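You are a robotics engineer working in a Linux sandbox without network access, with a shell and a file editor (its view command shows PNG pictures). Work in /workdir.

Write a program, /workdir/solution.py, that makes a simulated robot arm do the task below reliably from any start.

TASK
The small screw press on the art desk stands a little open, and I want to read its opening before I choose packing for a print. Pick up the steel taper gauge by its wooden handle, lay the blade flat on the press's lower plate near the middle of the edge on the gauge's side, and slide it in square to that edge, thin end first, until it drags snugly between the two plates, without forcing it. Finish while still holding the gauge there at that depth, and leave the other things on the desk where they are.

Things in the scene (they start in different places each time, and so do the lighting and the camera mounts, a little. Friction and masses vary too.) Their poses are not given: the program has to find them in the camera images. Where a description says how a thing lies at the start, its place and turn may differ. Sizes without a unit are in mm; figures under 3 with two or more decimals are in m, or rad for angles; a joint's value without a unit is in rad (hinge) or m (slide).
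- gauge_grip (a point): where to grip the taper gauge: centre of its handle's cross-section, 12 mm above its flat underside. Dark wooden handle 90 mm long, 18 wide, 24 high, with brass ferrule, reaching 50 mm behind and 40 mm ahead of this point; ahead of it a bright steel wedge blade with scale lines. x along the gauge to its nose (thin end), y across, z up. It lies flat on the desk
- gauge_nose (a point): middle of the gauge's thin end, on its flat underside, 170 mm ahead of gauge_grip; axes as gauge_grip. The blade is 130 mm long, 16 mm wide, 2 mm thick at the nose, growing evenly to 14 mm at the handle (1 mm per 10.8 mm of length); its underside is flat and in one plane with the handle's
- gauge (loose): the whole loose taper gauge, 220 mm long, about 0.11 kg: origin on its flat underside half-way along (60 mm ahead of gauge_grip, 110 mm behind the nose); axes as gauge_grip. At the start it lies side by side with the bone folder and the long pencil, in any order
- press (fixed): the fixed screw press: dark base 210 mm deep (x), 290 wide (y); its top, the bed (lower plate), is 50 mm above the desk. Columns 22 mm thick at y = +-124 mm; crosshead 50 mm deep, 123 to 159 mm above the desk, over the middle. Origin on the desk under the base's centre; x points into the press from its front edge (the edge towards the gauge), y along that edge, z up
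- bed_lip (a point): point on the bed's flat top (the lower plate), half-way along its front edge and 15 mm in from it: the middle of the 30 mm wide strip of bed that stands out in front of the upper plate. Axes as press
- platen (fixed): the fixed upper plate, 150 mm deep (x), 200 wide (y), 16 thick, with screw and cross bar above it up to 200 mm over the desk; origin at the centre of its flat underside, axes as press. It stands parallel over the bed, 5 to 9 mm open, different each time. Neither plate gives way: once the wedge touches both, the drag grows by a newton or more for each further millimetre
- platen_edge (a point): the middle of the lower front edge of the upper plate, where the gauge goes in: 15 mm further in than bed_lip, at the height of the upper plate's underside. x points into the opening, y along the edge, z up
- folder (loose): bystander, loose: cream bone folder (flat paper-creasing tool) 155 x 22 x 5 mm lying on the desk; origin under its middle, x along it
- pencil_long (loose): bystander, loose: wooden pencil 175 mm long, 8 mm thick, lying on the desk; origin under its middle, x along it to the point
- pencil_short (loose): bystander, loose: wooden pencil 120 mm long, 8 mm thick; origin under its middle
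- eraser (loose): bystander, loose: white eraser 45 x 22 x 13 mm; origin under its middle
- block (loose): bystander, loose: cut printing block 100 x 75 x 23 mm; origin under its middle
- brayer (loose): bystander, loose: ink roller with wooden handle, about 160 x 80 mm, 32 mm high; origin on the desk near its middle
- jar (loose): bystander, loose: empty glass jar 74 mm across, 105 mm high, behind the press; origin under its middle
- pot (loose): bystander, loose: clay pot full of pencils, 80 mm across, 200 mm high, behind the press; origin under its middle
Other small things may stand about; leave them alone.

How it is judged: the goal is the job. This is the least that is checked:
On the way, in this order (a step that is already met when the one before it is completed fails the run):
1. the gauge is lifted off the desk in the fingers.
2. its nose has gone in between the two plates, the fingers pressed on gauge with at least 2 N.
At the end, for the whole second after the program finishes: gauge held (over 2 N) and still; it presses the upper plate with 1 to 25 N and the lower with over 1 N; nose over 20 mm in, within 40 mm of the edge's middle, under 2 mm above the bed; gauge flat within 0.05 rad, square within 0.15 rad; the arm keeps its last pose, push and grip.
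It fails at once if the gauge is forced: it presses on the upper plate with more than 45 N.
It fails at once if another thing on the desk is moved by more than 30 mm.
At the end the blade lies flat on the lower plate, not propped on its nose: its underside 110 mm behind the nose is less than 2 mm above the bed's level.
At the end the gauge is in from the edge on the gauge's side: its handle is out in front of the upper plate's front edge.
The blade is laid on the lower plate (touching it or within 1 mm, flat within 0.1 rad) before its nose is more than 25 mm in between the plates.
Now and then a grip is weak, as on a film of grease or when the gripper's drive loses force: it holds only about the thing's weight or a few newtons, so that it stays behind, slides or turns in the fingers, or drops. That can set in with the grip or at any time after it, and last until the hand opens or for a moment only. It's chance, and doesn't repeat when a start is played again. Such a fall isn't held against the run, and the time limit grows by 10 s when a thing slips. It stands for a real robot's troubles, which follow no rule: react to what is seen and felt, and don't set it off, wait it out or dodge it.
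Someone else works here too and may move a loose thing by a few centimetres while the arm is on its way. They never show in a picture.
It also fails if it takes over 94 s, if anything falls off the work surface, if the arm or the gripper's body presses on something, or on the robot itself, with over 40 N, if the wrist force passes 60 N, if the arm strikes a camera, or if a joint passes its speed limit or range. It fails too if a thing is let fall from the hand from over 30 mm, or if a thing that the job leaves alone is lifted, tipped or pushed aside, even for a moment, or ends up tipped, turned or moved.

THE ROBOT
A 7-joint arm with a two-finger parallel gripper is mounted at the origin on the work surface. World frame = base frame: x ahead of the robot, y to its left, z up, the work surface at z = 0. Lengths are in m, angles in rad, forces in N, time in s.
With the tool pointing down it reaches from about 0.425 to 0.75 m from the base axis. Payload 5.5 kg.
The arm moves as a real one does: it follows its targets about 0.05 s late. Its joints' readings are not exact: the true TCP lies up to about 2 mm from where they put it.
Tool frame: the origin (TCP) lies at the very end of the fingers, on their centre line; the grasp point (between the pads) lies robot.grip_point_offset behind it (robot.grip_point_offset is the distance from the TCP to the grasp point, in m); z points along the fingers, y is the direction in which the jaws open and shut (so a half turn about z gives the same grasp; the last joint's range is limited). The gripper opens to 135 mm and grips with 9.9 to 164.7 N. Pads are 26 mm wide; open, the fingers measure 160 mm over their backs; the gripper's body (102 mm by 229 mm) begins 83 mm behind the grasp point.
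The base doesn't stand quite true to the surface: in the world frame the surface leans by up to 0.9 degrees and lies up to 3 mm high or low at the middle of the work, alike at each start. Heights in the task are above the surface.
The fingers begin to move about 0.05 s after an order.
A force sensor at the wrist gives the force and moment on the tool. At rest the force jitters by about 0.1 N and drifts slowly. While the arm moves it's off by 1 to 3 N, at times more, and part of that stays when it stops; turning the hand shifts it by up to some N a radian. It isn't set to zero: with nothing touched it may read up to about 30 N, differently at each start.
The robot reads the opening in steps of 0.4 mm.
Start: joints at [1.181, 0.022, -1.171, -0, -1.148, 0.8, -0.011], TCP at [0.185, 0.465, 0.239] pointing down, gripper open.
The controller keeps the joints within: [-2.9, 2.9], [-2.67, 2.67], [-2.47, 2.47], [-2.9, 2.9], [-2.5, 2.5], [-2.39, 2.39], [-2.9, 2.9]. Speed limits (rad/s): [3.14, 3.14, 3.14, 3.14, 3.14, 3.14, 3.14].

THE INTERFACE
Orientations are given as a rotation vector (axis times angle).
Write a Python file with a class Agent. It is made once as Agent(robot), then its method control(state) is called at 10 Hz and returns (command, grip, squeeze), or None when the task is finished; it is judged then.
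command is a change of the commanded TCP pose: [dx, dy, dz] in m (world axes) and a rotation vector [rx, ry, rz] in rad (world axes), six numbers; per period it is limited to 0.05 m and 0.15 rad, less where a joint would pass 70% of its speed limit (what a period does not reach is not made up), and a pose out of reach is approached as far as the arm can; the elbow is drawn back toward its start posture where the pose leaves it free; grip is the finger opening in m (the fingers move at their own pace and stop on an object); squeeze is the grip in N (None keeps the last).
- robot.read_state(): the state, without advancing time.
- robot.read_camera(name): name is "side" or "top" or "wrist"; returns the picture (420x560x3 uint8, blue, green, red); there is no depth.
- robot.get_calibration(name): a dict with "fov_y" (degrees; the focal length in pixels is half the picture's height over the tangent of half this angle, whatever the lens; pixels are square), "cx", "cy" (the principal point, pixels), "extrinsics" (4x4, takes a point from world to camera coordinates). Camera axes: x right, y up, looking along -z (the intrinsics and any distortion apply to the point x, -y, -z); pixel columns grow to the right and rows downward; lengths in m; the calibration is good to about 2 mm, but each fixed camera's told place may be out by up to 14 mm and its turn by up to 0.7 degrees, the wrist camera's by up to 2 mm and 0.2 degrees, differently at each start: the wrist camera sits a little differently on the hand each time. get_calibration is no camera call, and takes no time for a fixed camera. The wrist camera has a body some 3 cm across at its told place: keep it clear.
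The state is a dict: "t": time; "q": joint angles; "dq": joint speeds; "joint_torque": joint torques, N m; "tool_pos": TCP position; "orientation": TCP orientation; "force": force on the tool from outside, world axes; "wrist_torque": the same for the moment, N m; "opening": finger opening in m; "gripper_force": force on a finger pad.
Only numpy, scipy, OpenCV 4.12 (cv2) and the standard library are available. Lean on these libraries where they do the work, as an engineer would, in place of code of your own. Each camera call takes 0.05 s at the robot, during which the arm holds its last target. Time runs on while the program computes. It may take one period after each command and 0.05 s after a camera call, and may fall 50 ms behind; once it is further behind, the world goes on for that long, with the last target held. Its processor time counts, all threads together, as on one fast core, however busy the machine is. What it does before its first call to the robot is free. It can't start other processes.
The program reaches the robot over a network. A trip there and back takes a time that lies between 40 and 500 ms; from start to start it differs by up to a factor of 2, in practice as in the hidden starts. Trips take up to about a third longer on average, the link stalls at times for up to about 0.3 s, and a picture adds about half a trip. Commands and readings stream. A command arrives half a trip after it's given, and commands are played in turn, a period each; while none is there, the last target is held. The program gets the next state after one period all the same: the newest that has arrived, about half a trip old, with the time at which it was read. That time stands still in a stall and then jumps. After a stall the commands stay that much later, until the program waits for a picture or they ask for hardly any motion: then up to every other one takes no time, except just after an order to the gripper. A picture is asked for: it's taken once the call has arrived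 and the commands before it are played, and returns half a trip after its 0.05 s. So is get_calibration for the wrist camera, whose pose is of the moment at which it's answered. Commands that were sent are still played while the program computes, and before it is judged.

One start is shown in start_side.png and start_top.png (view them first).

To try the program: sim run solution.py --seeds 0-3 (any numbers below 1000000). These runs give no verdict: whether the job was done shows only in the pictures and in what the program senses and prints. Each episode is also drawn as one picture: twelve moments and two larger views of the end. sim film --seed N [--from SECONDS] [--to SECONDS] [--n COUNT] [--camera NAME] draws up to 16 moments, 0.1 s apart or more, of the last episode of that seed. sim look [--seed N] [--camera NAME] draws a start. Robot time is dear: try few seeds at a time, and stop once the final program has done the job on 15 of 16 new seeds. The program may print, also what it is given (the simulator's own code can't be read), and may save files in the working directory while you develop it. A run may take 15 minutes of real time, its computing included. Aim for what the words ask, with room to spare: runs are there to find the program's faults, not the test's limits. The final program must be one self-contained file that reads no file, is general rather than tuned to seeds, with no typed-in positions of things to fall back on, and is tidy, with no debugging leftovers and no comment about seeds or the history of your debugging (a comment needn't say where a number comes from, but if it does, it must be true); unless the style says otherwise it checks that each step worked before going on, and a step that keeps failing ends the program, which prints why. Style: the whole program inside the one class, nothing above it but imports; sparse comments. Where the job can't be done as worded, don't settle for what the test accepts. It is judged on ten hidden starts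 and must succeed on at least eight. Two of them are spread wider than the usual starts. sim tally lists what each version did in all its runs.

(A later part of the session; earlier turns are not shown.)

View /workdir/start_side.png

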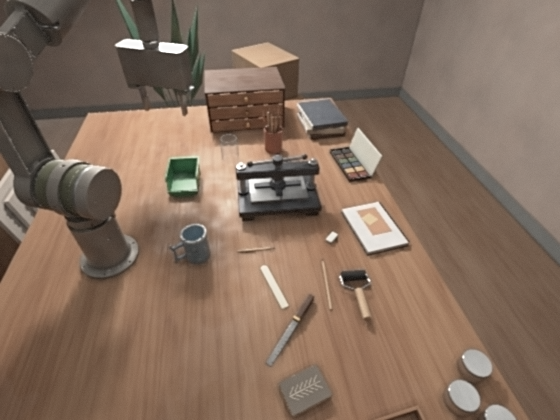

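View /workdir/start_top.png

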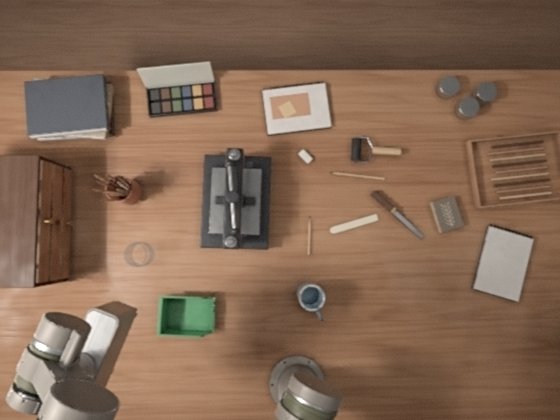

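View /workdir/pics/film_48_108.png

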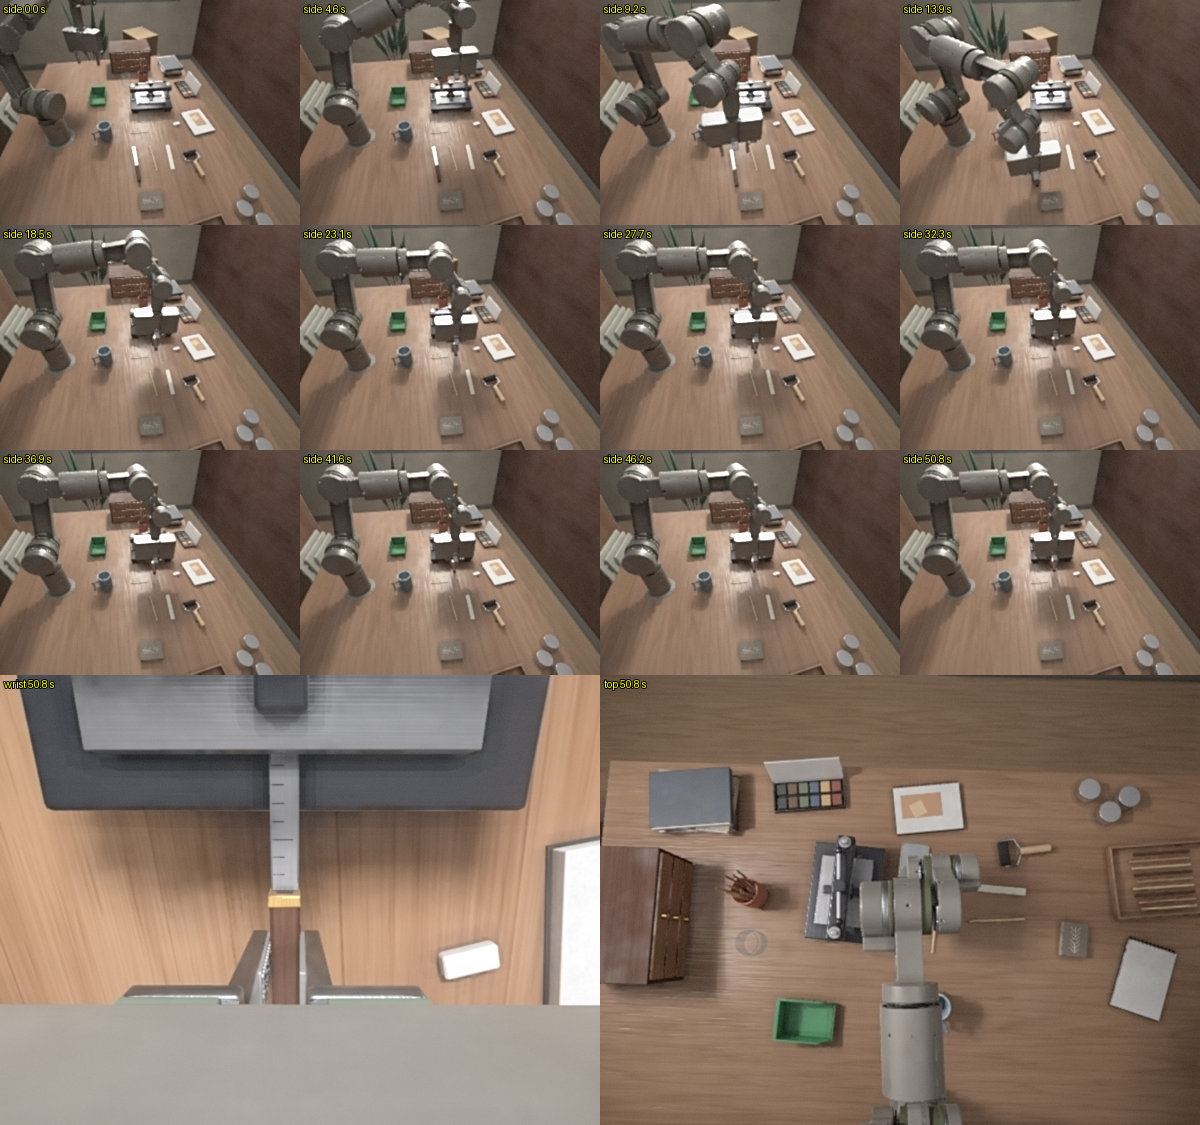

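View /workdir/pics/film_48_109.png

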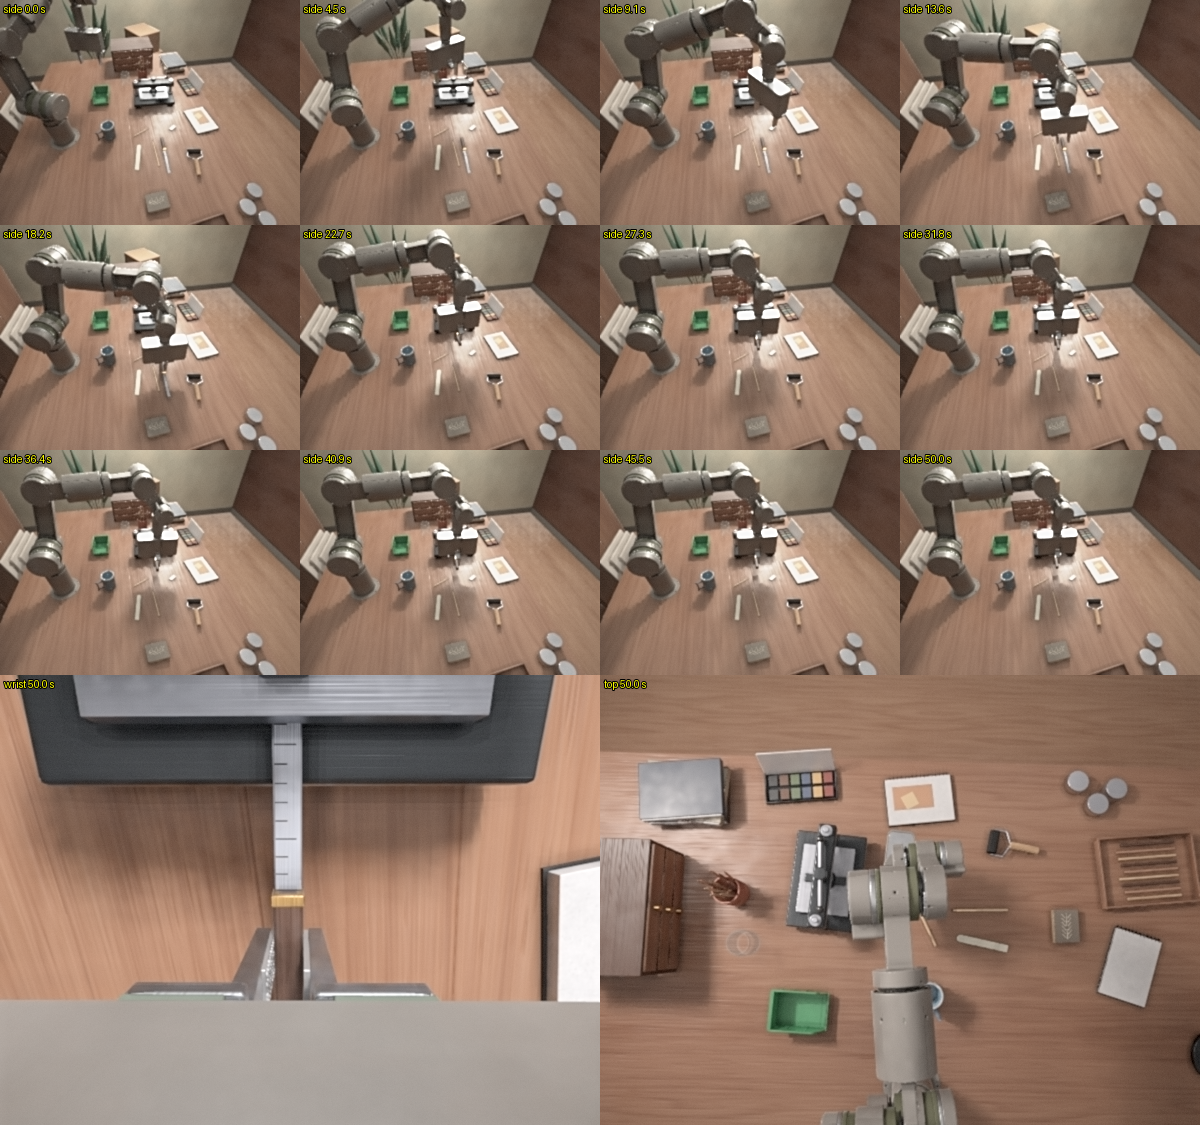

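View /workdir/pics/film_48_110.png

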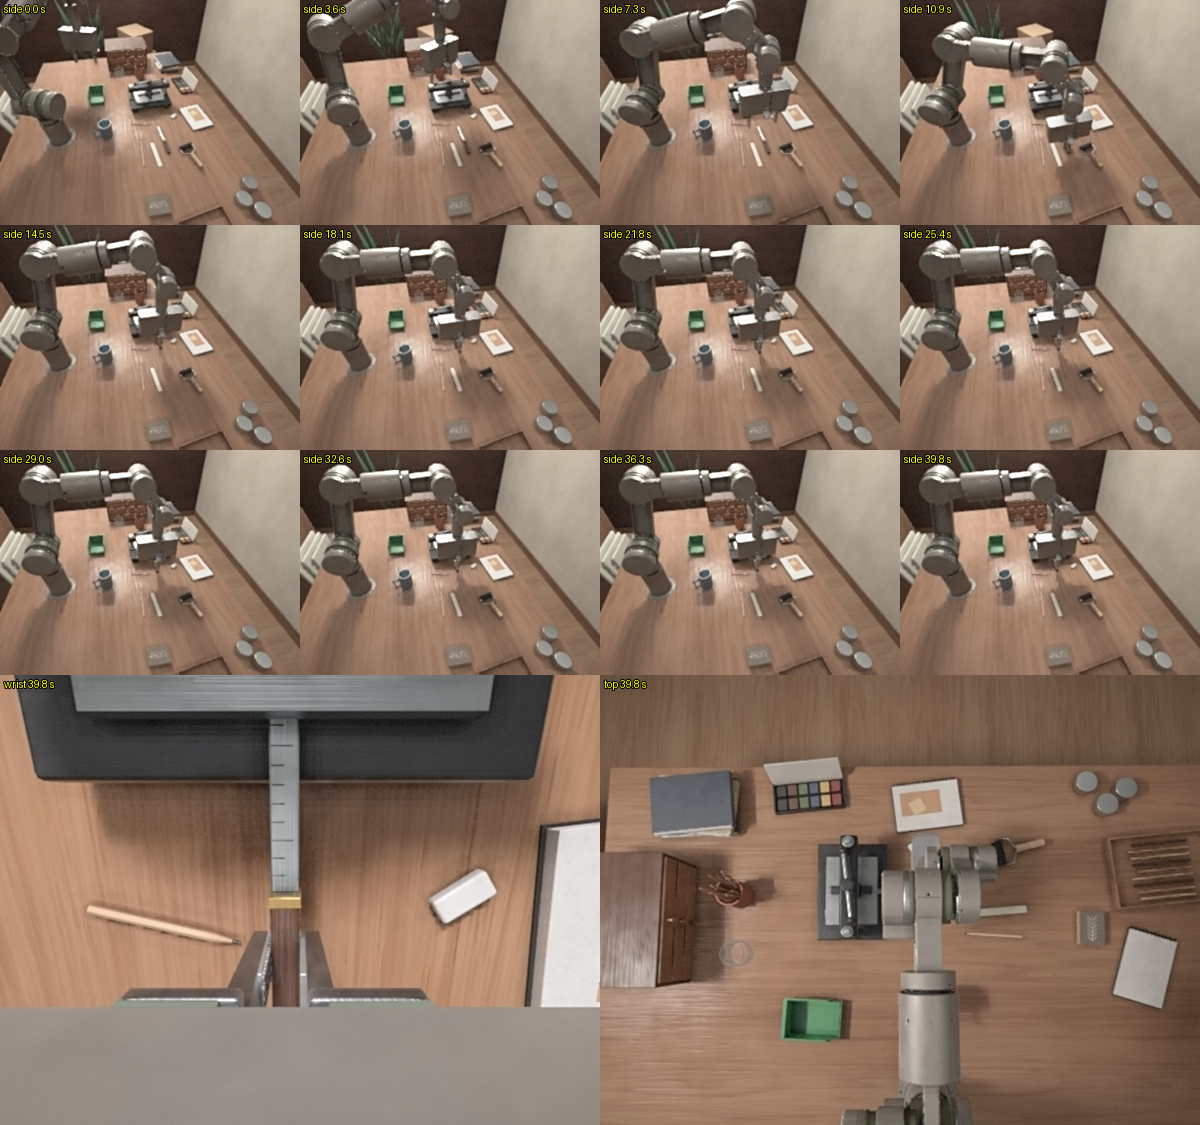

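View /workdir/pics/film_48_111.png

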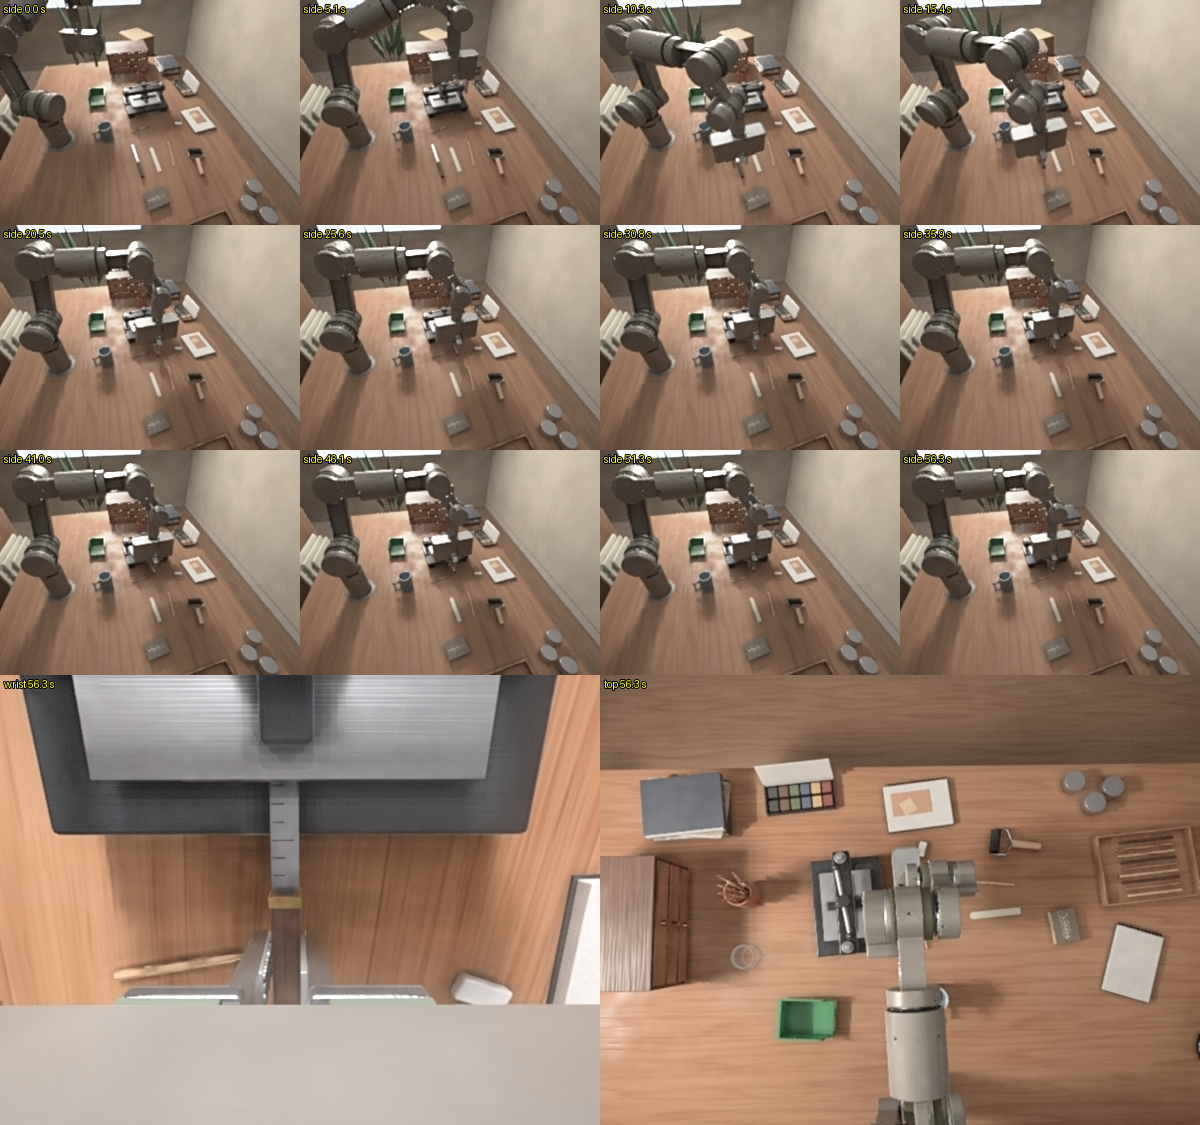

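```bash
cd /workdir && sim film --seed 109 --from 12 --to 20.5 --n 12 --camera wrist; sim run solution.py --seeds 112-115
```

```text
picture: /workdir/pics/part_2_109.png
seed 112: ran (65.42 s, 1.16 s of it while the program computed)
  peaks (forces smoothed over 0.04 s; joint_speed as a share of its limit): {'wrist_N': 6.36, 'joint_speed': 0.4}
  printed:
    At 58 s: the grip gave way on the wedged gauge; gripping it again.
    Snug 69 mm in (drag 5.2 N, lift 3.6 N): the press is about 8.4 mm open.
seed 113: ran (50.26 s, 0.97 s of it while the program computed)
  peaks (forces smoothed over 0.04 s; joint_speed as a share of its limit): {'wrist_N': 10.98, 'joint_speed': 0.43}
  printed:
    Snug 41 mm in (drag 4.8 N, lift -2.2 N): the press is about 5.8 mm open.
seed 114: ran (62.84 s, 0.97 s of it while the program computed)
  peaks (forces smoothed over 0.04 s; joint_speed as a share of its limit): {'wrist_N': 7.4, 'joint_speed': 0.43}
  printed:
    At 16 s: the fingers closed with only 14 N.
    At 54 s: the grip gave way on the wedged gauge; gripping it again.
    Snug 53 mm in (drag 6.8 N, lift 3.1 N): the press is about 6.9 mm open.
seed 115: ran (59.46 s, 0.98 s of it while the program computed)
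  peaks (forces smoothed over 0.04 s; joint_speed as a share of its limit): {'wrist_N': 11.86, 'joint_speed': 0.26}
  printed:
    Snug 64 mm in (drag 9.2 N, lift 8.9 N): the press is about 7.9 mm open.
seed 112 drawn, picture: /workdir/pics/film_52_112.png
seed 113 drawn, picture: /workdir/pics/film_52_113.png
seed 114 drawn, picture: /workdir/pics/film_52_114.png
seed 115 drawn, picture: /workdir/pics/film_52_115.png
4 run
```

View /workdir/pics/part_2_109.png

View /workdir/pics/film_52_112.png

View /workdir/pics/film_52_113.png

View /workdir/pics/film_52_114.png

View /workdir/pics/film_52_115.png

```bash
cd /workdir && sim tally | tail -60
```

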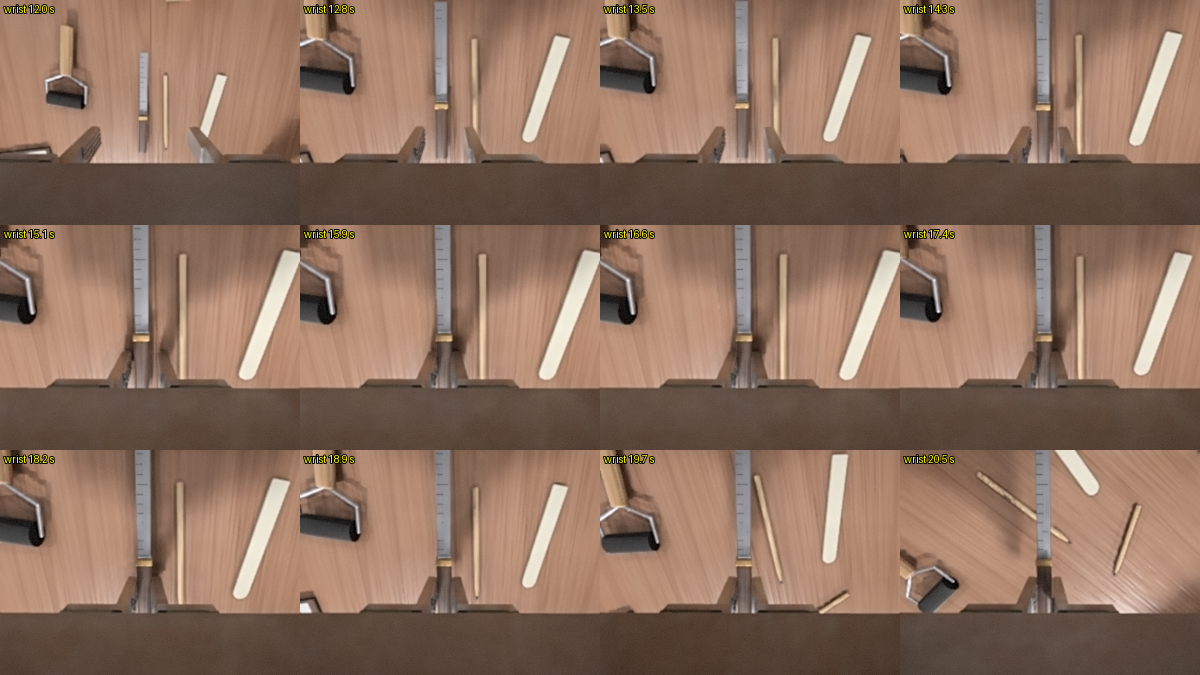

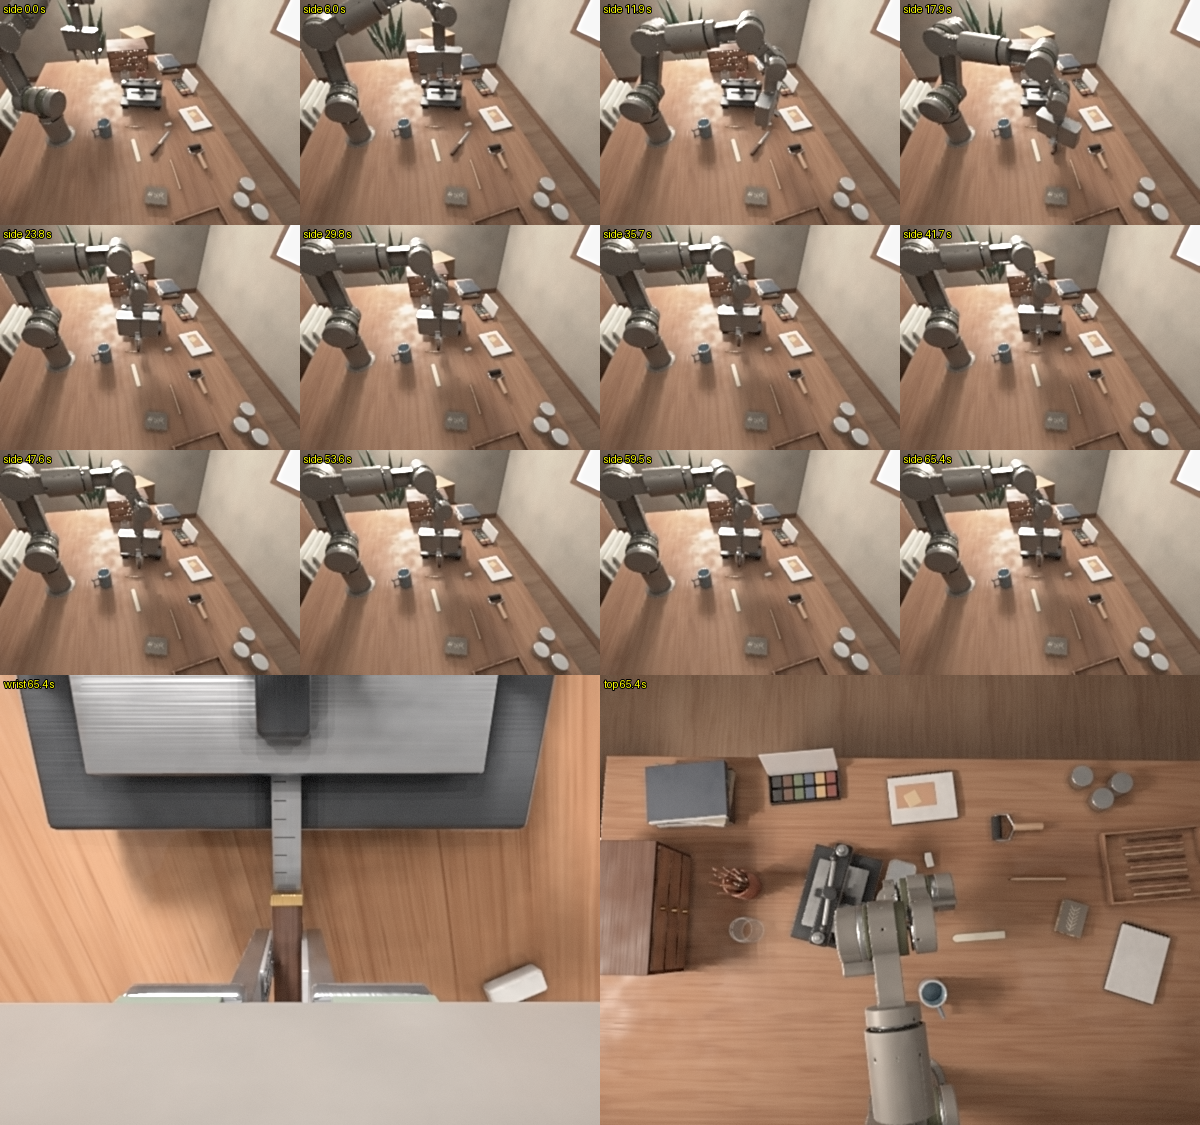

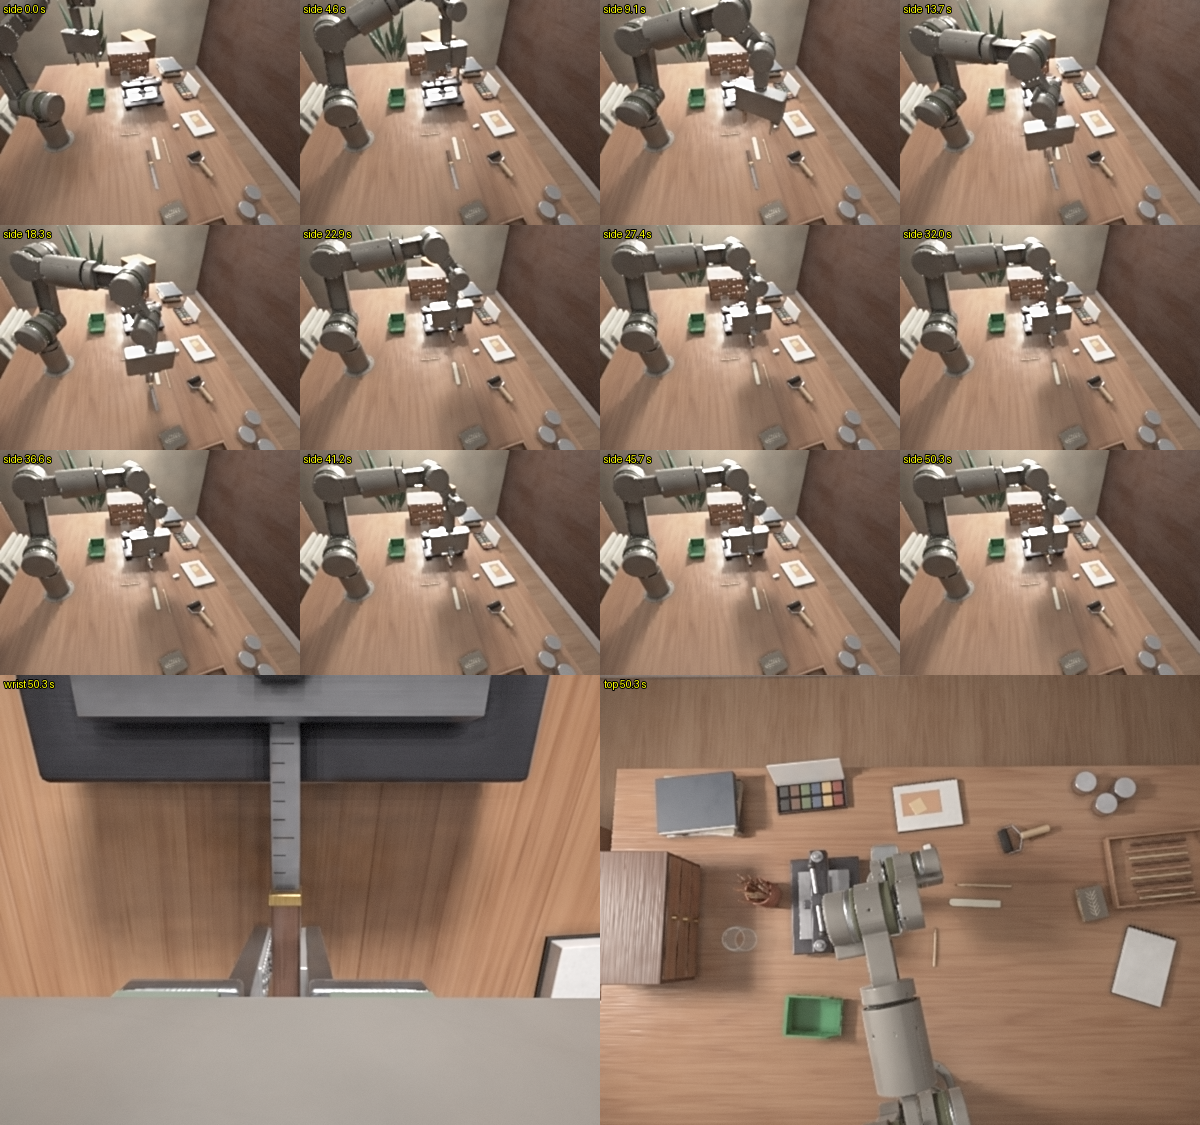

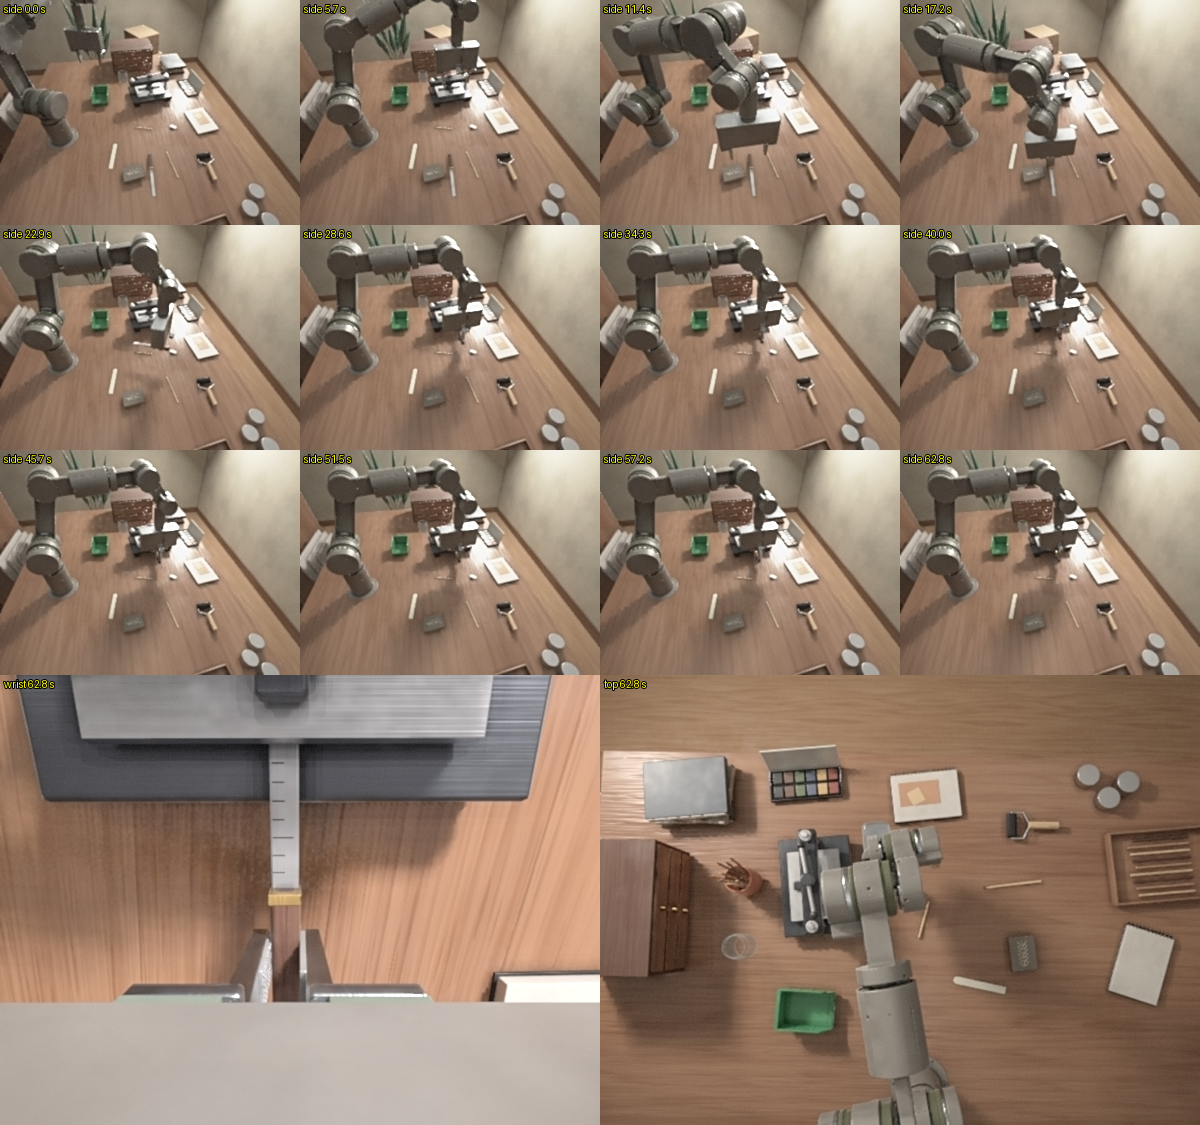

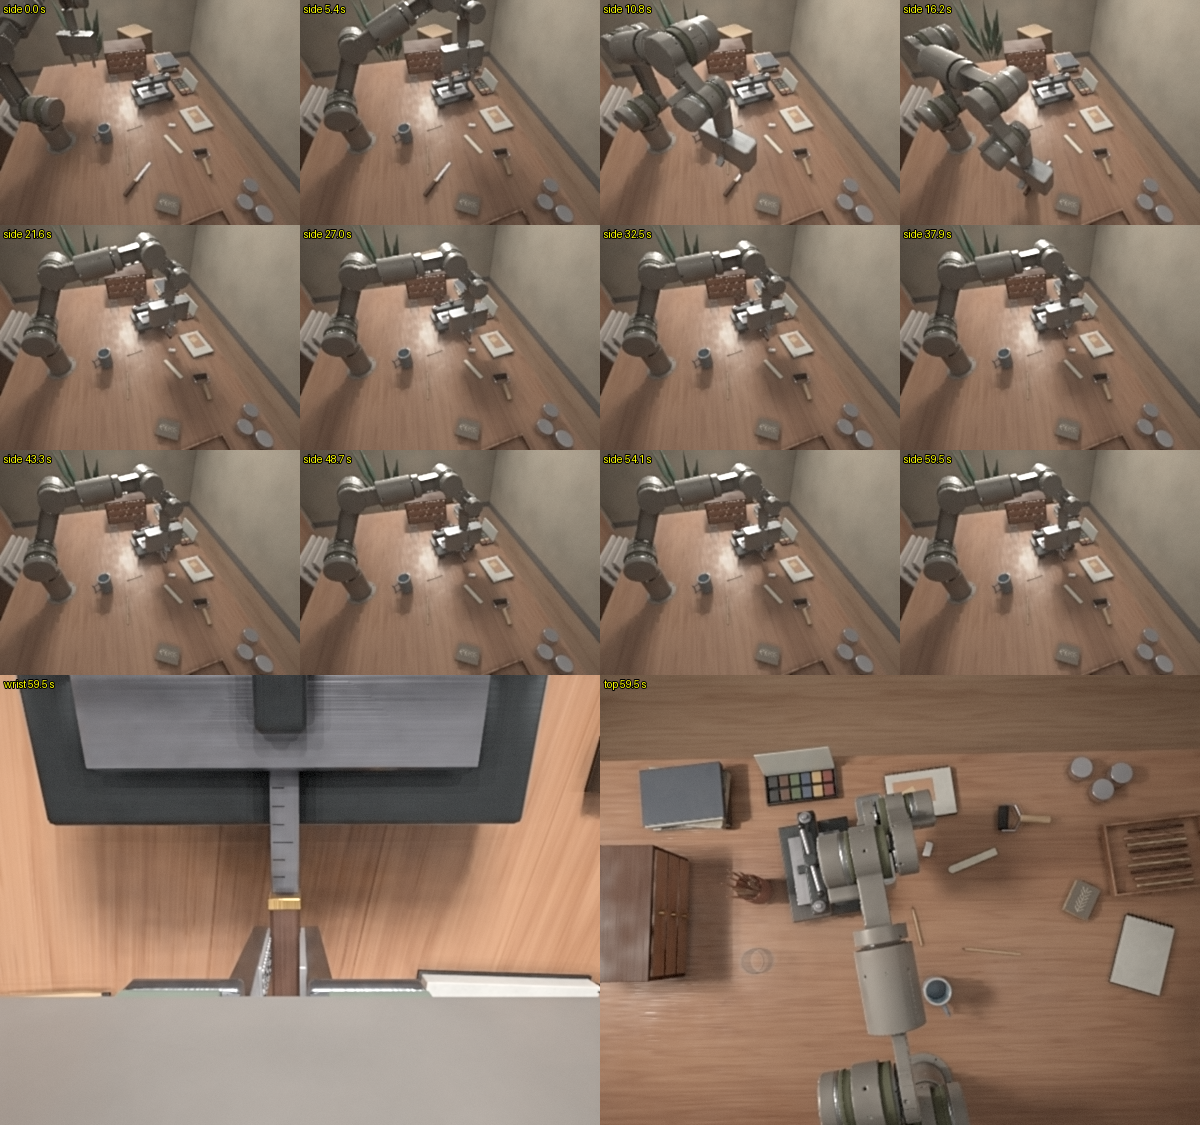

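```text
versions 1-5: 10 runs
version 6, dev.py: 4 runs, on seeds 10-13; peak wrist force 39 N, highest fall 0 mm, largest shift of a thing to be left alone 0 mm
version 7, fa.py: 1 runs, on seeds 3; peak wrist force 9 N, highest fall 46 mm, largest shift of a thing to be left alone 1 mm
version 8, fb.py: 1 runs, on seeds 4; peak wrist force 11 N, highest fall 13 mm, largest shift of a thing to be left alone 1 mm
version 9, fc.py: 1 runs, on seeds 5; peak wrist force 9 N, highest fall 1 mm, largest shift of a thing to be left alone 0 mm
version 10, fc.py: 1 runs, on seeds 6; peak wrist force 13 N, highest fall 5 mm, largest shift of a thing to be left alone 0 mm
version 11, fb.py: 1 runs, on seeds 7; peak wrist force 23 N, highest fall 3 mm, largest shift of a thing to be left alone 0 mm
version 12, fd.py: 1 runs, on seeds 14; peak wrist force 13 N, highest fall 0 mm, largest shift of a thing to be left alone 0 mm
version 13, dev.py: 6 runs, on seeds 15-20; peak wrist force 11 N, highest fall 1 mm, largest shift of a thing to be left alone 14 mm
version 14, dev.py: 6 runs, on seeds 21-26; peak wrist force 37 N, highest fall 1 mm, largest shift of a thing to be left alone 0 mm
version 15, dev.py: 3 runs, on seeds 22,24-25; peak wrist force 14 N, highest fall 0 mm, largest shift of a thing to be left alone 0 mm
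version 16, solution.py as it stands: 16 runs, on seeds 100-115; peak wrist force 21 N, highest fall 0 mm, largest shift of a thing to be left alone 0 mm
version 17, dev.py: 1 runs, on seeds 107; peak wrist force 21 N, highest fall 0 mm, largest shift of a thing to be left alone 0 mm
```

```bash
cd /workdir && for s in 15 16 17 18 19 20; do sim film --seed $s --n 2 --camera top; done; ls -t pics | head; sim tally --help 2>&1 | head
```

```text
picture: /workdir/pics/part_3_15.png
picture: /workdir/pics/part_4_16.png
picture: /workdir/pics/part_5_17.png
picture: /workdir/pics/part_6_18.png
picture: /workdir/pics/part_7_19.png
picture: /workdir/pics/part_8_20.png
part_8_20.png
part_7_19.png
part_6_18.png
part_5_17.png
part_4_16.png
part_3_15.png
film_52_115.png
film_52_114.png
film_52_113.png
film_52_112.png
usage: sim tally [-h] [program]

positional arguments:
  program

options:
  -h, --help  show this help message and exit
```

```bash
cd /workdir && python3 - <<'E'
import cv2,numpy as np
ims=[cv2.imread(f'pics/part_{i+3}_{15+i}.png') for i in range(6)]
print([i.shape for i in ims])
cv2.imwrite('m.png',np.vstack(ims[:3]));cv2.imwrite('m2.png',np.vstack(ims[3:]))
E
```

View /workdir/m.png

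View /workdir/m2.png

```text
[(450, 1200, 3), (450, 1200, 3), (450, 1200, 3), (450, 1200, 3), (450, 1200, 3), (450, 1200, 3)]
```

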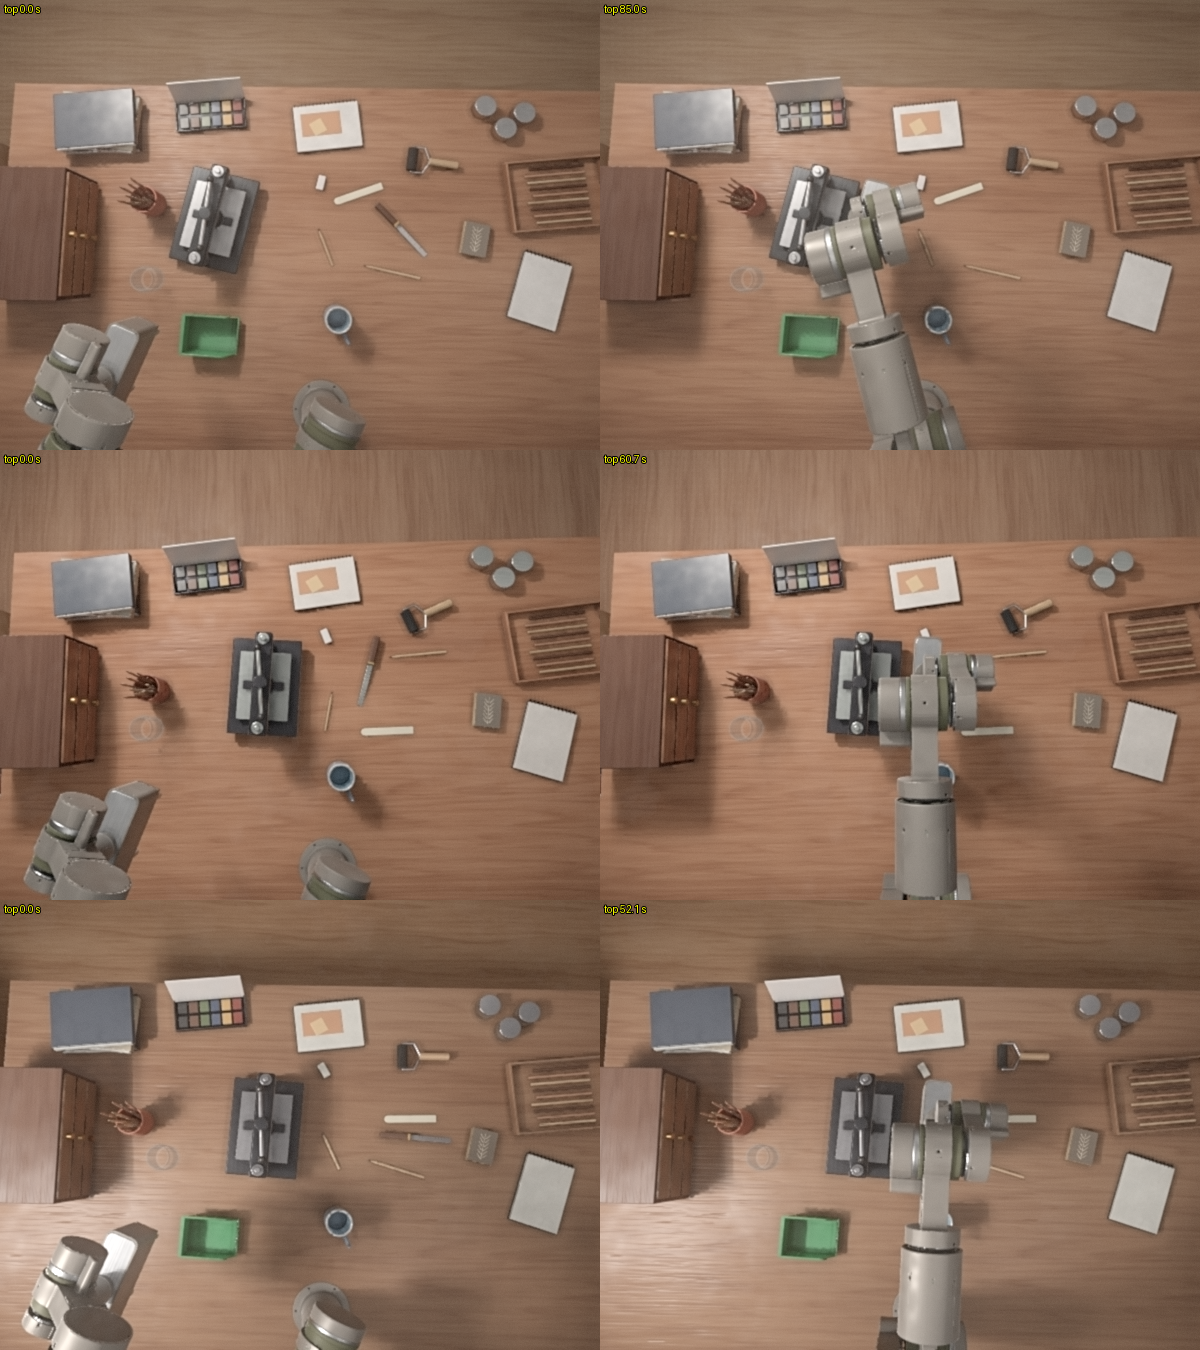

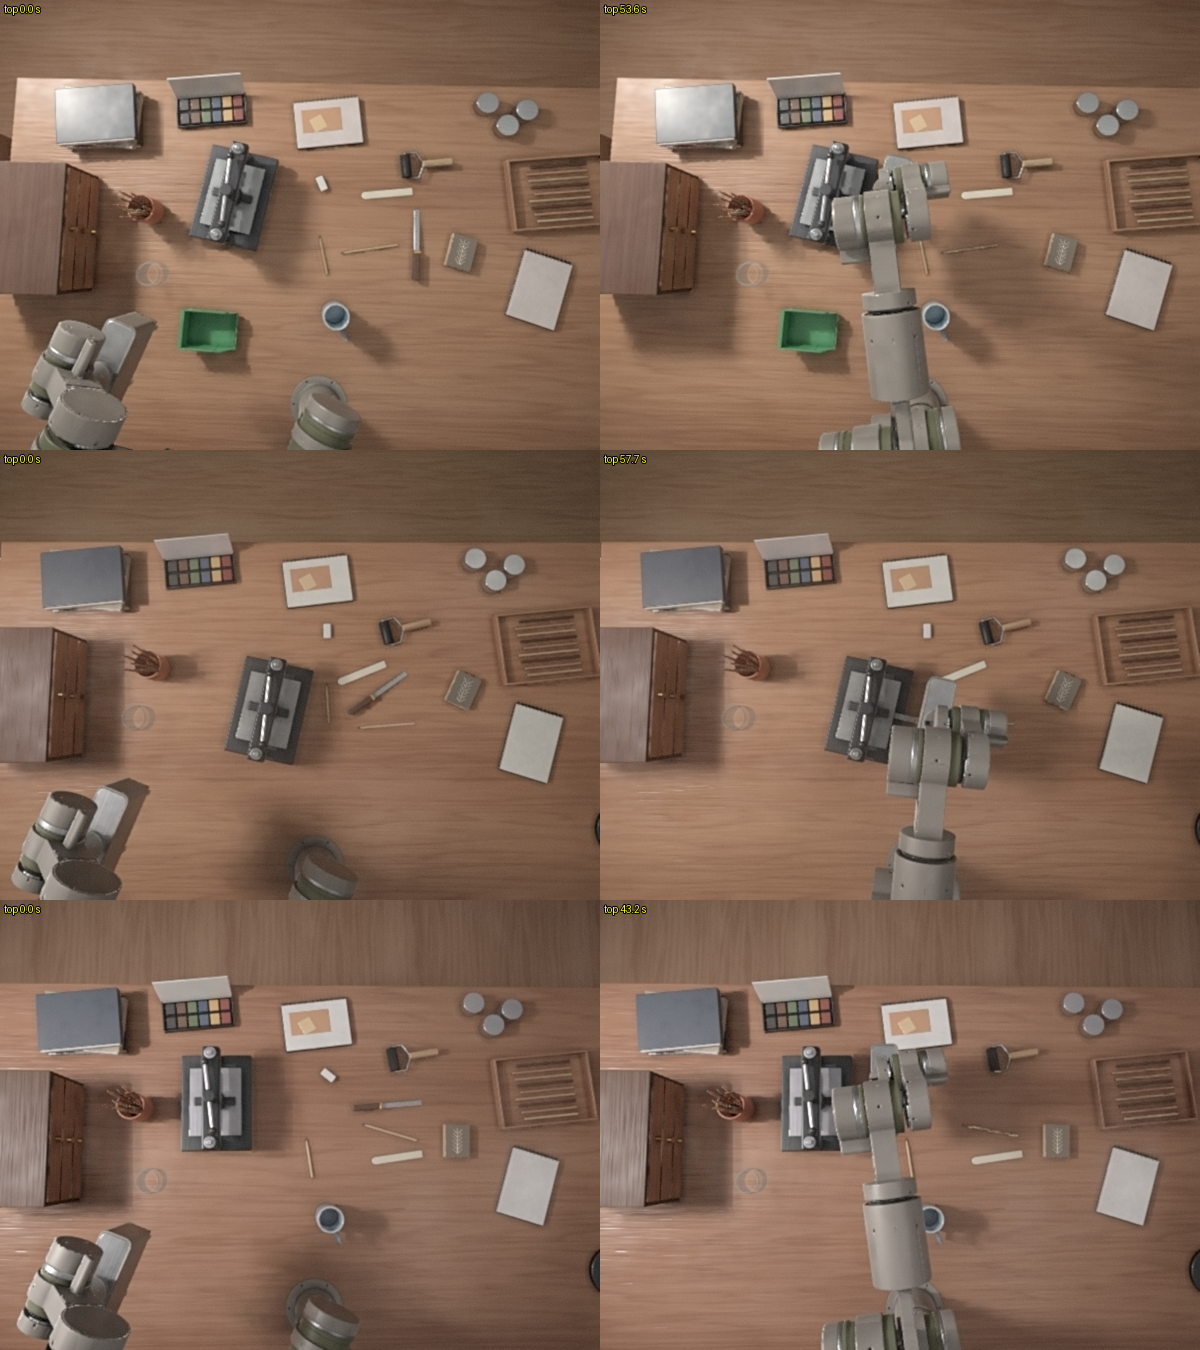

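```bash
cd /workdir && sim film --seed 20 --from 6 --to 21 --n 16 --camera wrist
```

View /workdir/pics/part_9_20.png

```text
picture: /workdir/pics/part_9_20.png
```

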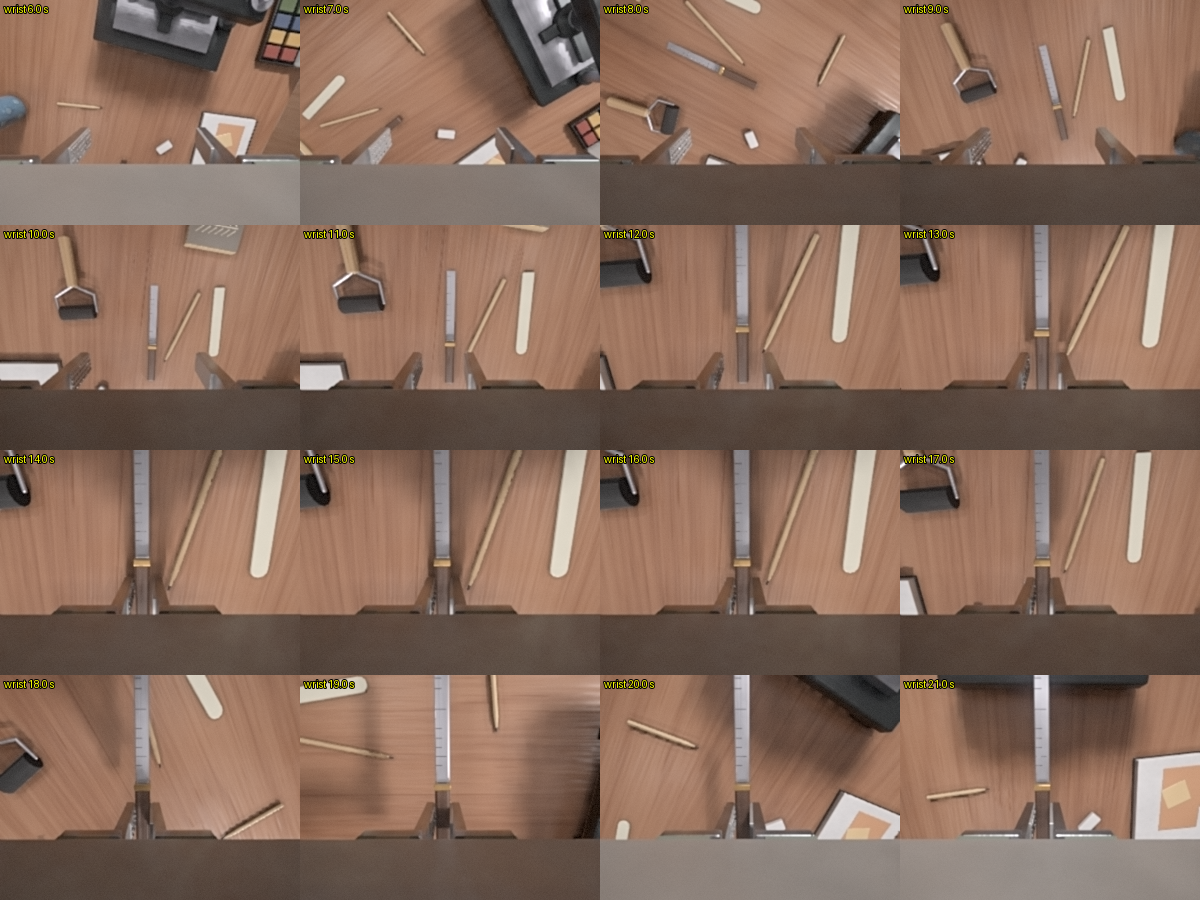

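```bash
cd /workdir && sim film --seed 20 --from 13.0 --to 13.9 --n 4 --camera wrist; grep -n grip_point *.py *.txt | head -3; ls; ls -lt d | head -24
```

View /workdir/pics/part_10_20.png

```text
picture: /workdir/pics/part_10_20.png
base.py
d
dev.py
ed.py
fa.py
fb.py
fc.py
fd.py
head.txt
hold.txt
m.png
m0.png
m1.png
m2.png
mk.sh
mu.py
o.txt
percep.txt
pics
probe.py
show.py
solution.py
start_side.png
start_top.png
t1.py
t10.py
t11.py
t12.py
t2.py
t3.py
t4.py
t5.py
t6.py
t7.py
t8.py
t9.py
touch.py
tr.py
wrap.txt
wrap2.txt
total 287264
-rw-r--r-- 1 agent agent  8785507 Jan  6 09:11 run_22667656.pkl
-rw-r--r-- 1 agent agent  8862119 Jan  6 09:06 run_22638148.pkl
-rw-r--r-- 1 agent agent  9601200 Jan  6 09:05 run_22634239.pkl
-rw-r--r-- 1 agent agent  8896752 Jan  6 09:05 run_22633982.pkl
-rw-r--r-- 1 agent agent  8098425 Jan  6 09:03 run_22618080.pkl
-rw-r--r-- 1 agent agent  8115777 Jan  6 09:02 run_22614093.pkl
-rw-r--r-- 1 agent agent  7362571 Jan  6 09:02 run_22613552.pkl
-rw-r--r-- 1 agent agent  8134319 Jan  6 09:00 run_22603177.pkl
-rw-r--r-- 1 agent agent  7331460 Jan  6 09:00 run_22602555.pkl
-rw-r--r-- 1 agent agent 13262669 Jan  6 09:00 run_22601641.pkl
-rw-r--r-- 1 agent agent  9550581 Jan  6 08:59 run_22599841.pkl
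-rw-r--r-- 1 agent agent  8805532 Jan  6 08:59 run_22599382.pkl
-rw-r--r-- 1 agent agent  8089000 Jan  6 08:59 run_22599022.pkl
-rw-r--r-- 1 agent agent 11033731 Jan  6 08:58 run_22591181.pkl
-rw-r--r-- 1 agent agent 11676488 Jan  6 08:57 run_22585242.pkl
-rw-r--r-- 1 agent agent 16761550 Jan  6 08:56 run_22580513.pkl
-rw-r--r-- 1 agent agent 10911703 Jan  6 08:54 run_22568679.pkl
-rw-r--r-- 1 agent agent 11655674 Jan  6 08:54 run_22564433.pkl
-rw-r--r-- 1 agent agent 15277365 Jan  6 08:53 run_22559822.pkl
-rw-r--r-- 1 agent agent 14549816 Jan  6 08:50 run_22544449.pkl
-rw-r--r-- 1 agent agent  8809656 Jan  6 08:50 run_22543021.pkl
-rw-r--r-- 1 agent agent  8756294 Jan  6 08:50 run_22542816.pkl
-rw-r--r-- 1 agent agent  7311356 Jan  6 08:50 run_22542364.pkl
```

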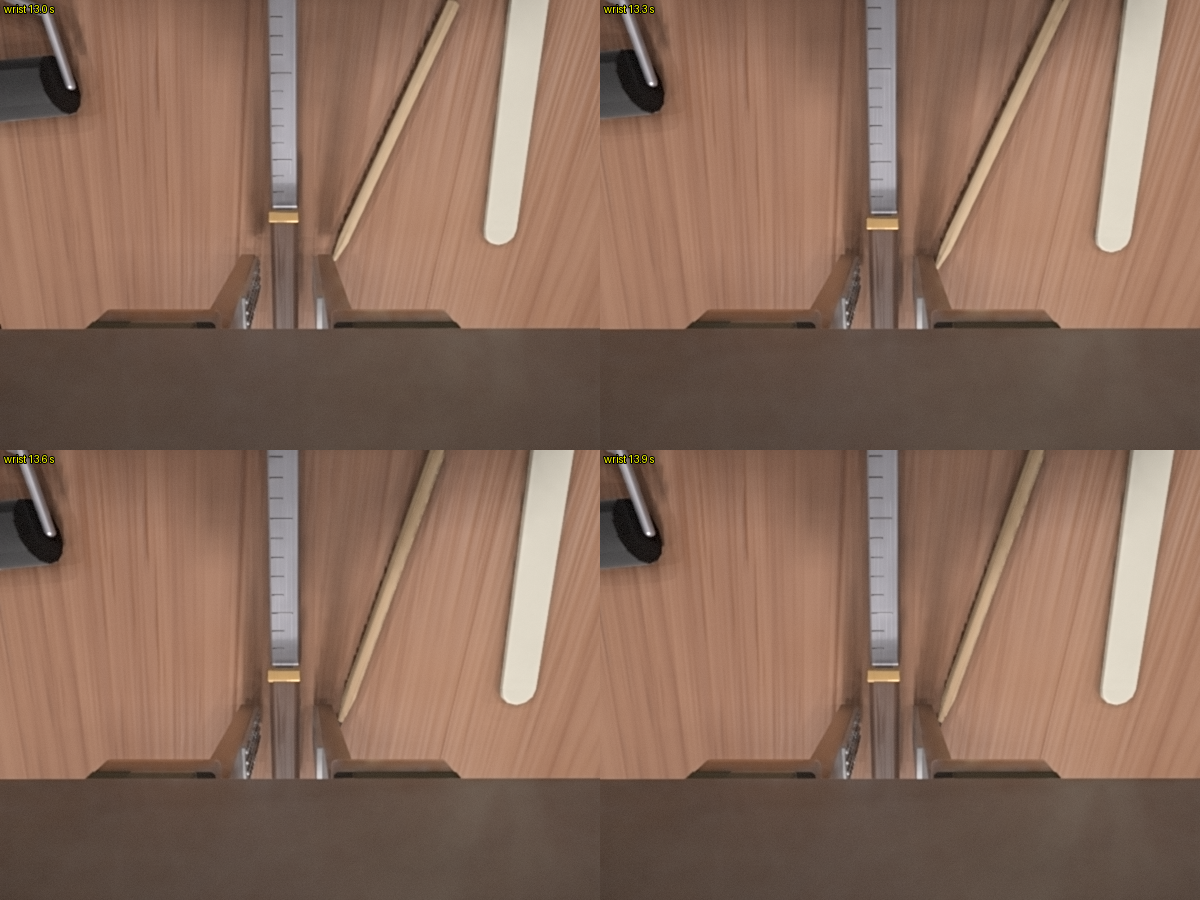

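```bash
cd /workdir && python3 -m py_compile solution.py && echo compiled; grep -nEi "seed|dbg|debug|pickle|open\(" solution.py; head -8 solution.py; sim tally | grep "as it stands"
```

```text
compiled
import cv2
import numpy as np
from scipy.ndimage import gaussian_filter1d, map_coordinates
from scipy.optimize import least_squares, minimize
from scipy.spatial.transform import Rotation


class Agent:
version 16, solution.py as it stands: 16 runs, on seeds 100-115; peak wrist force 21 N, highest fall 0 mm, largest shift of a thing to be left alone 0 mm
```

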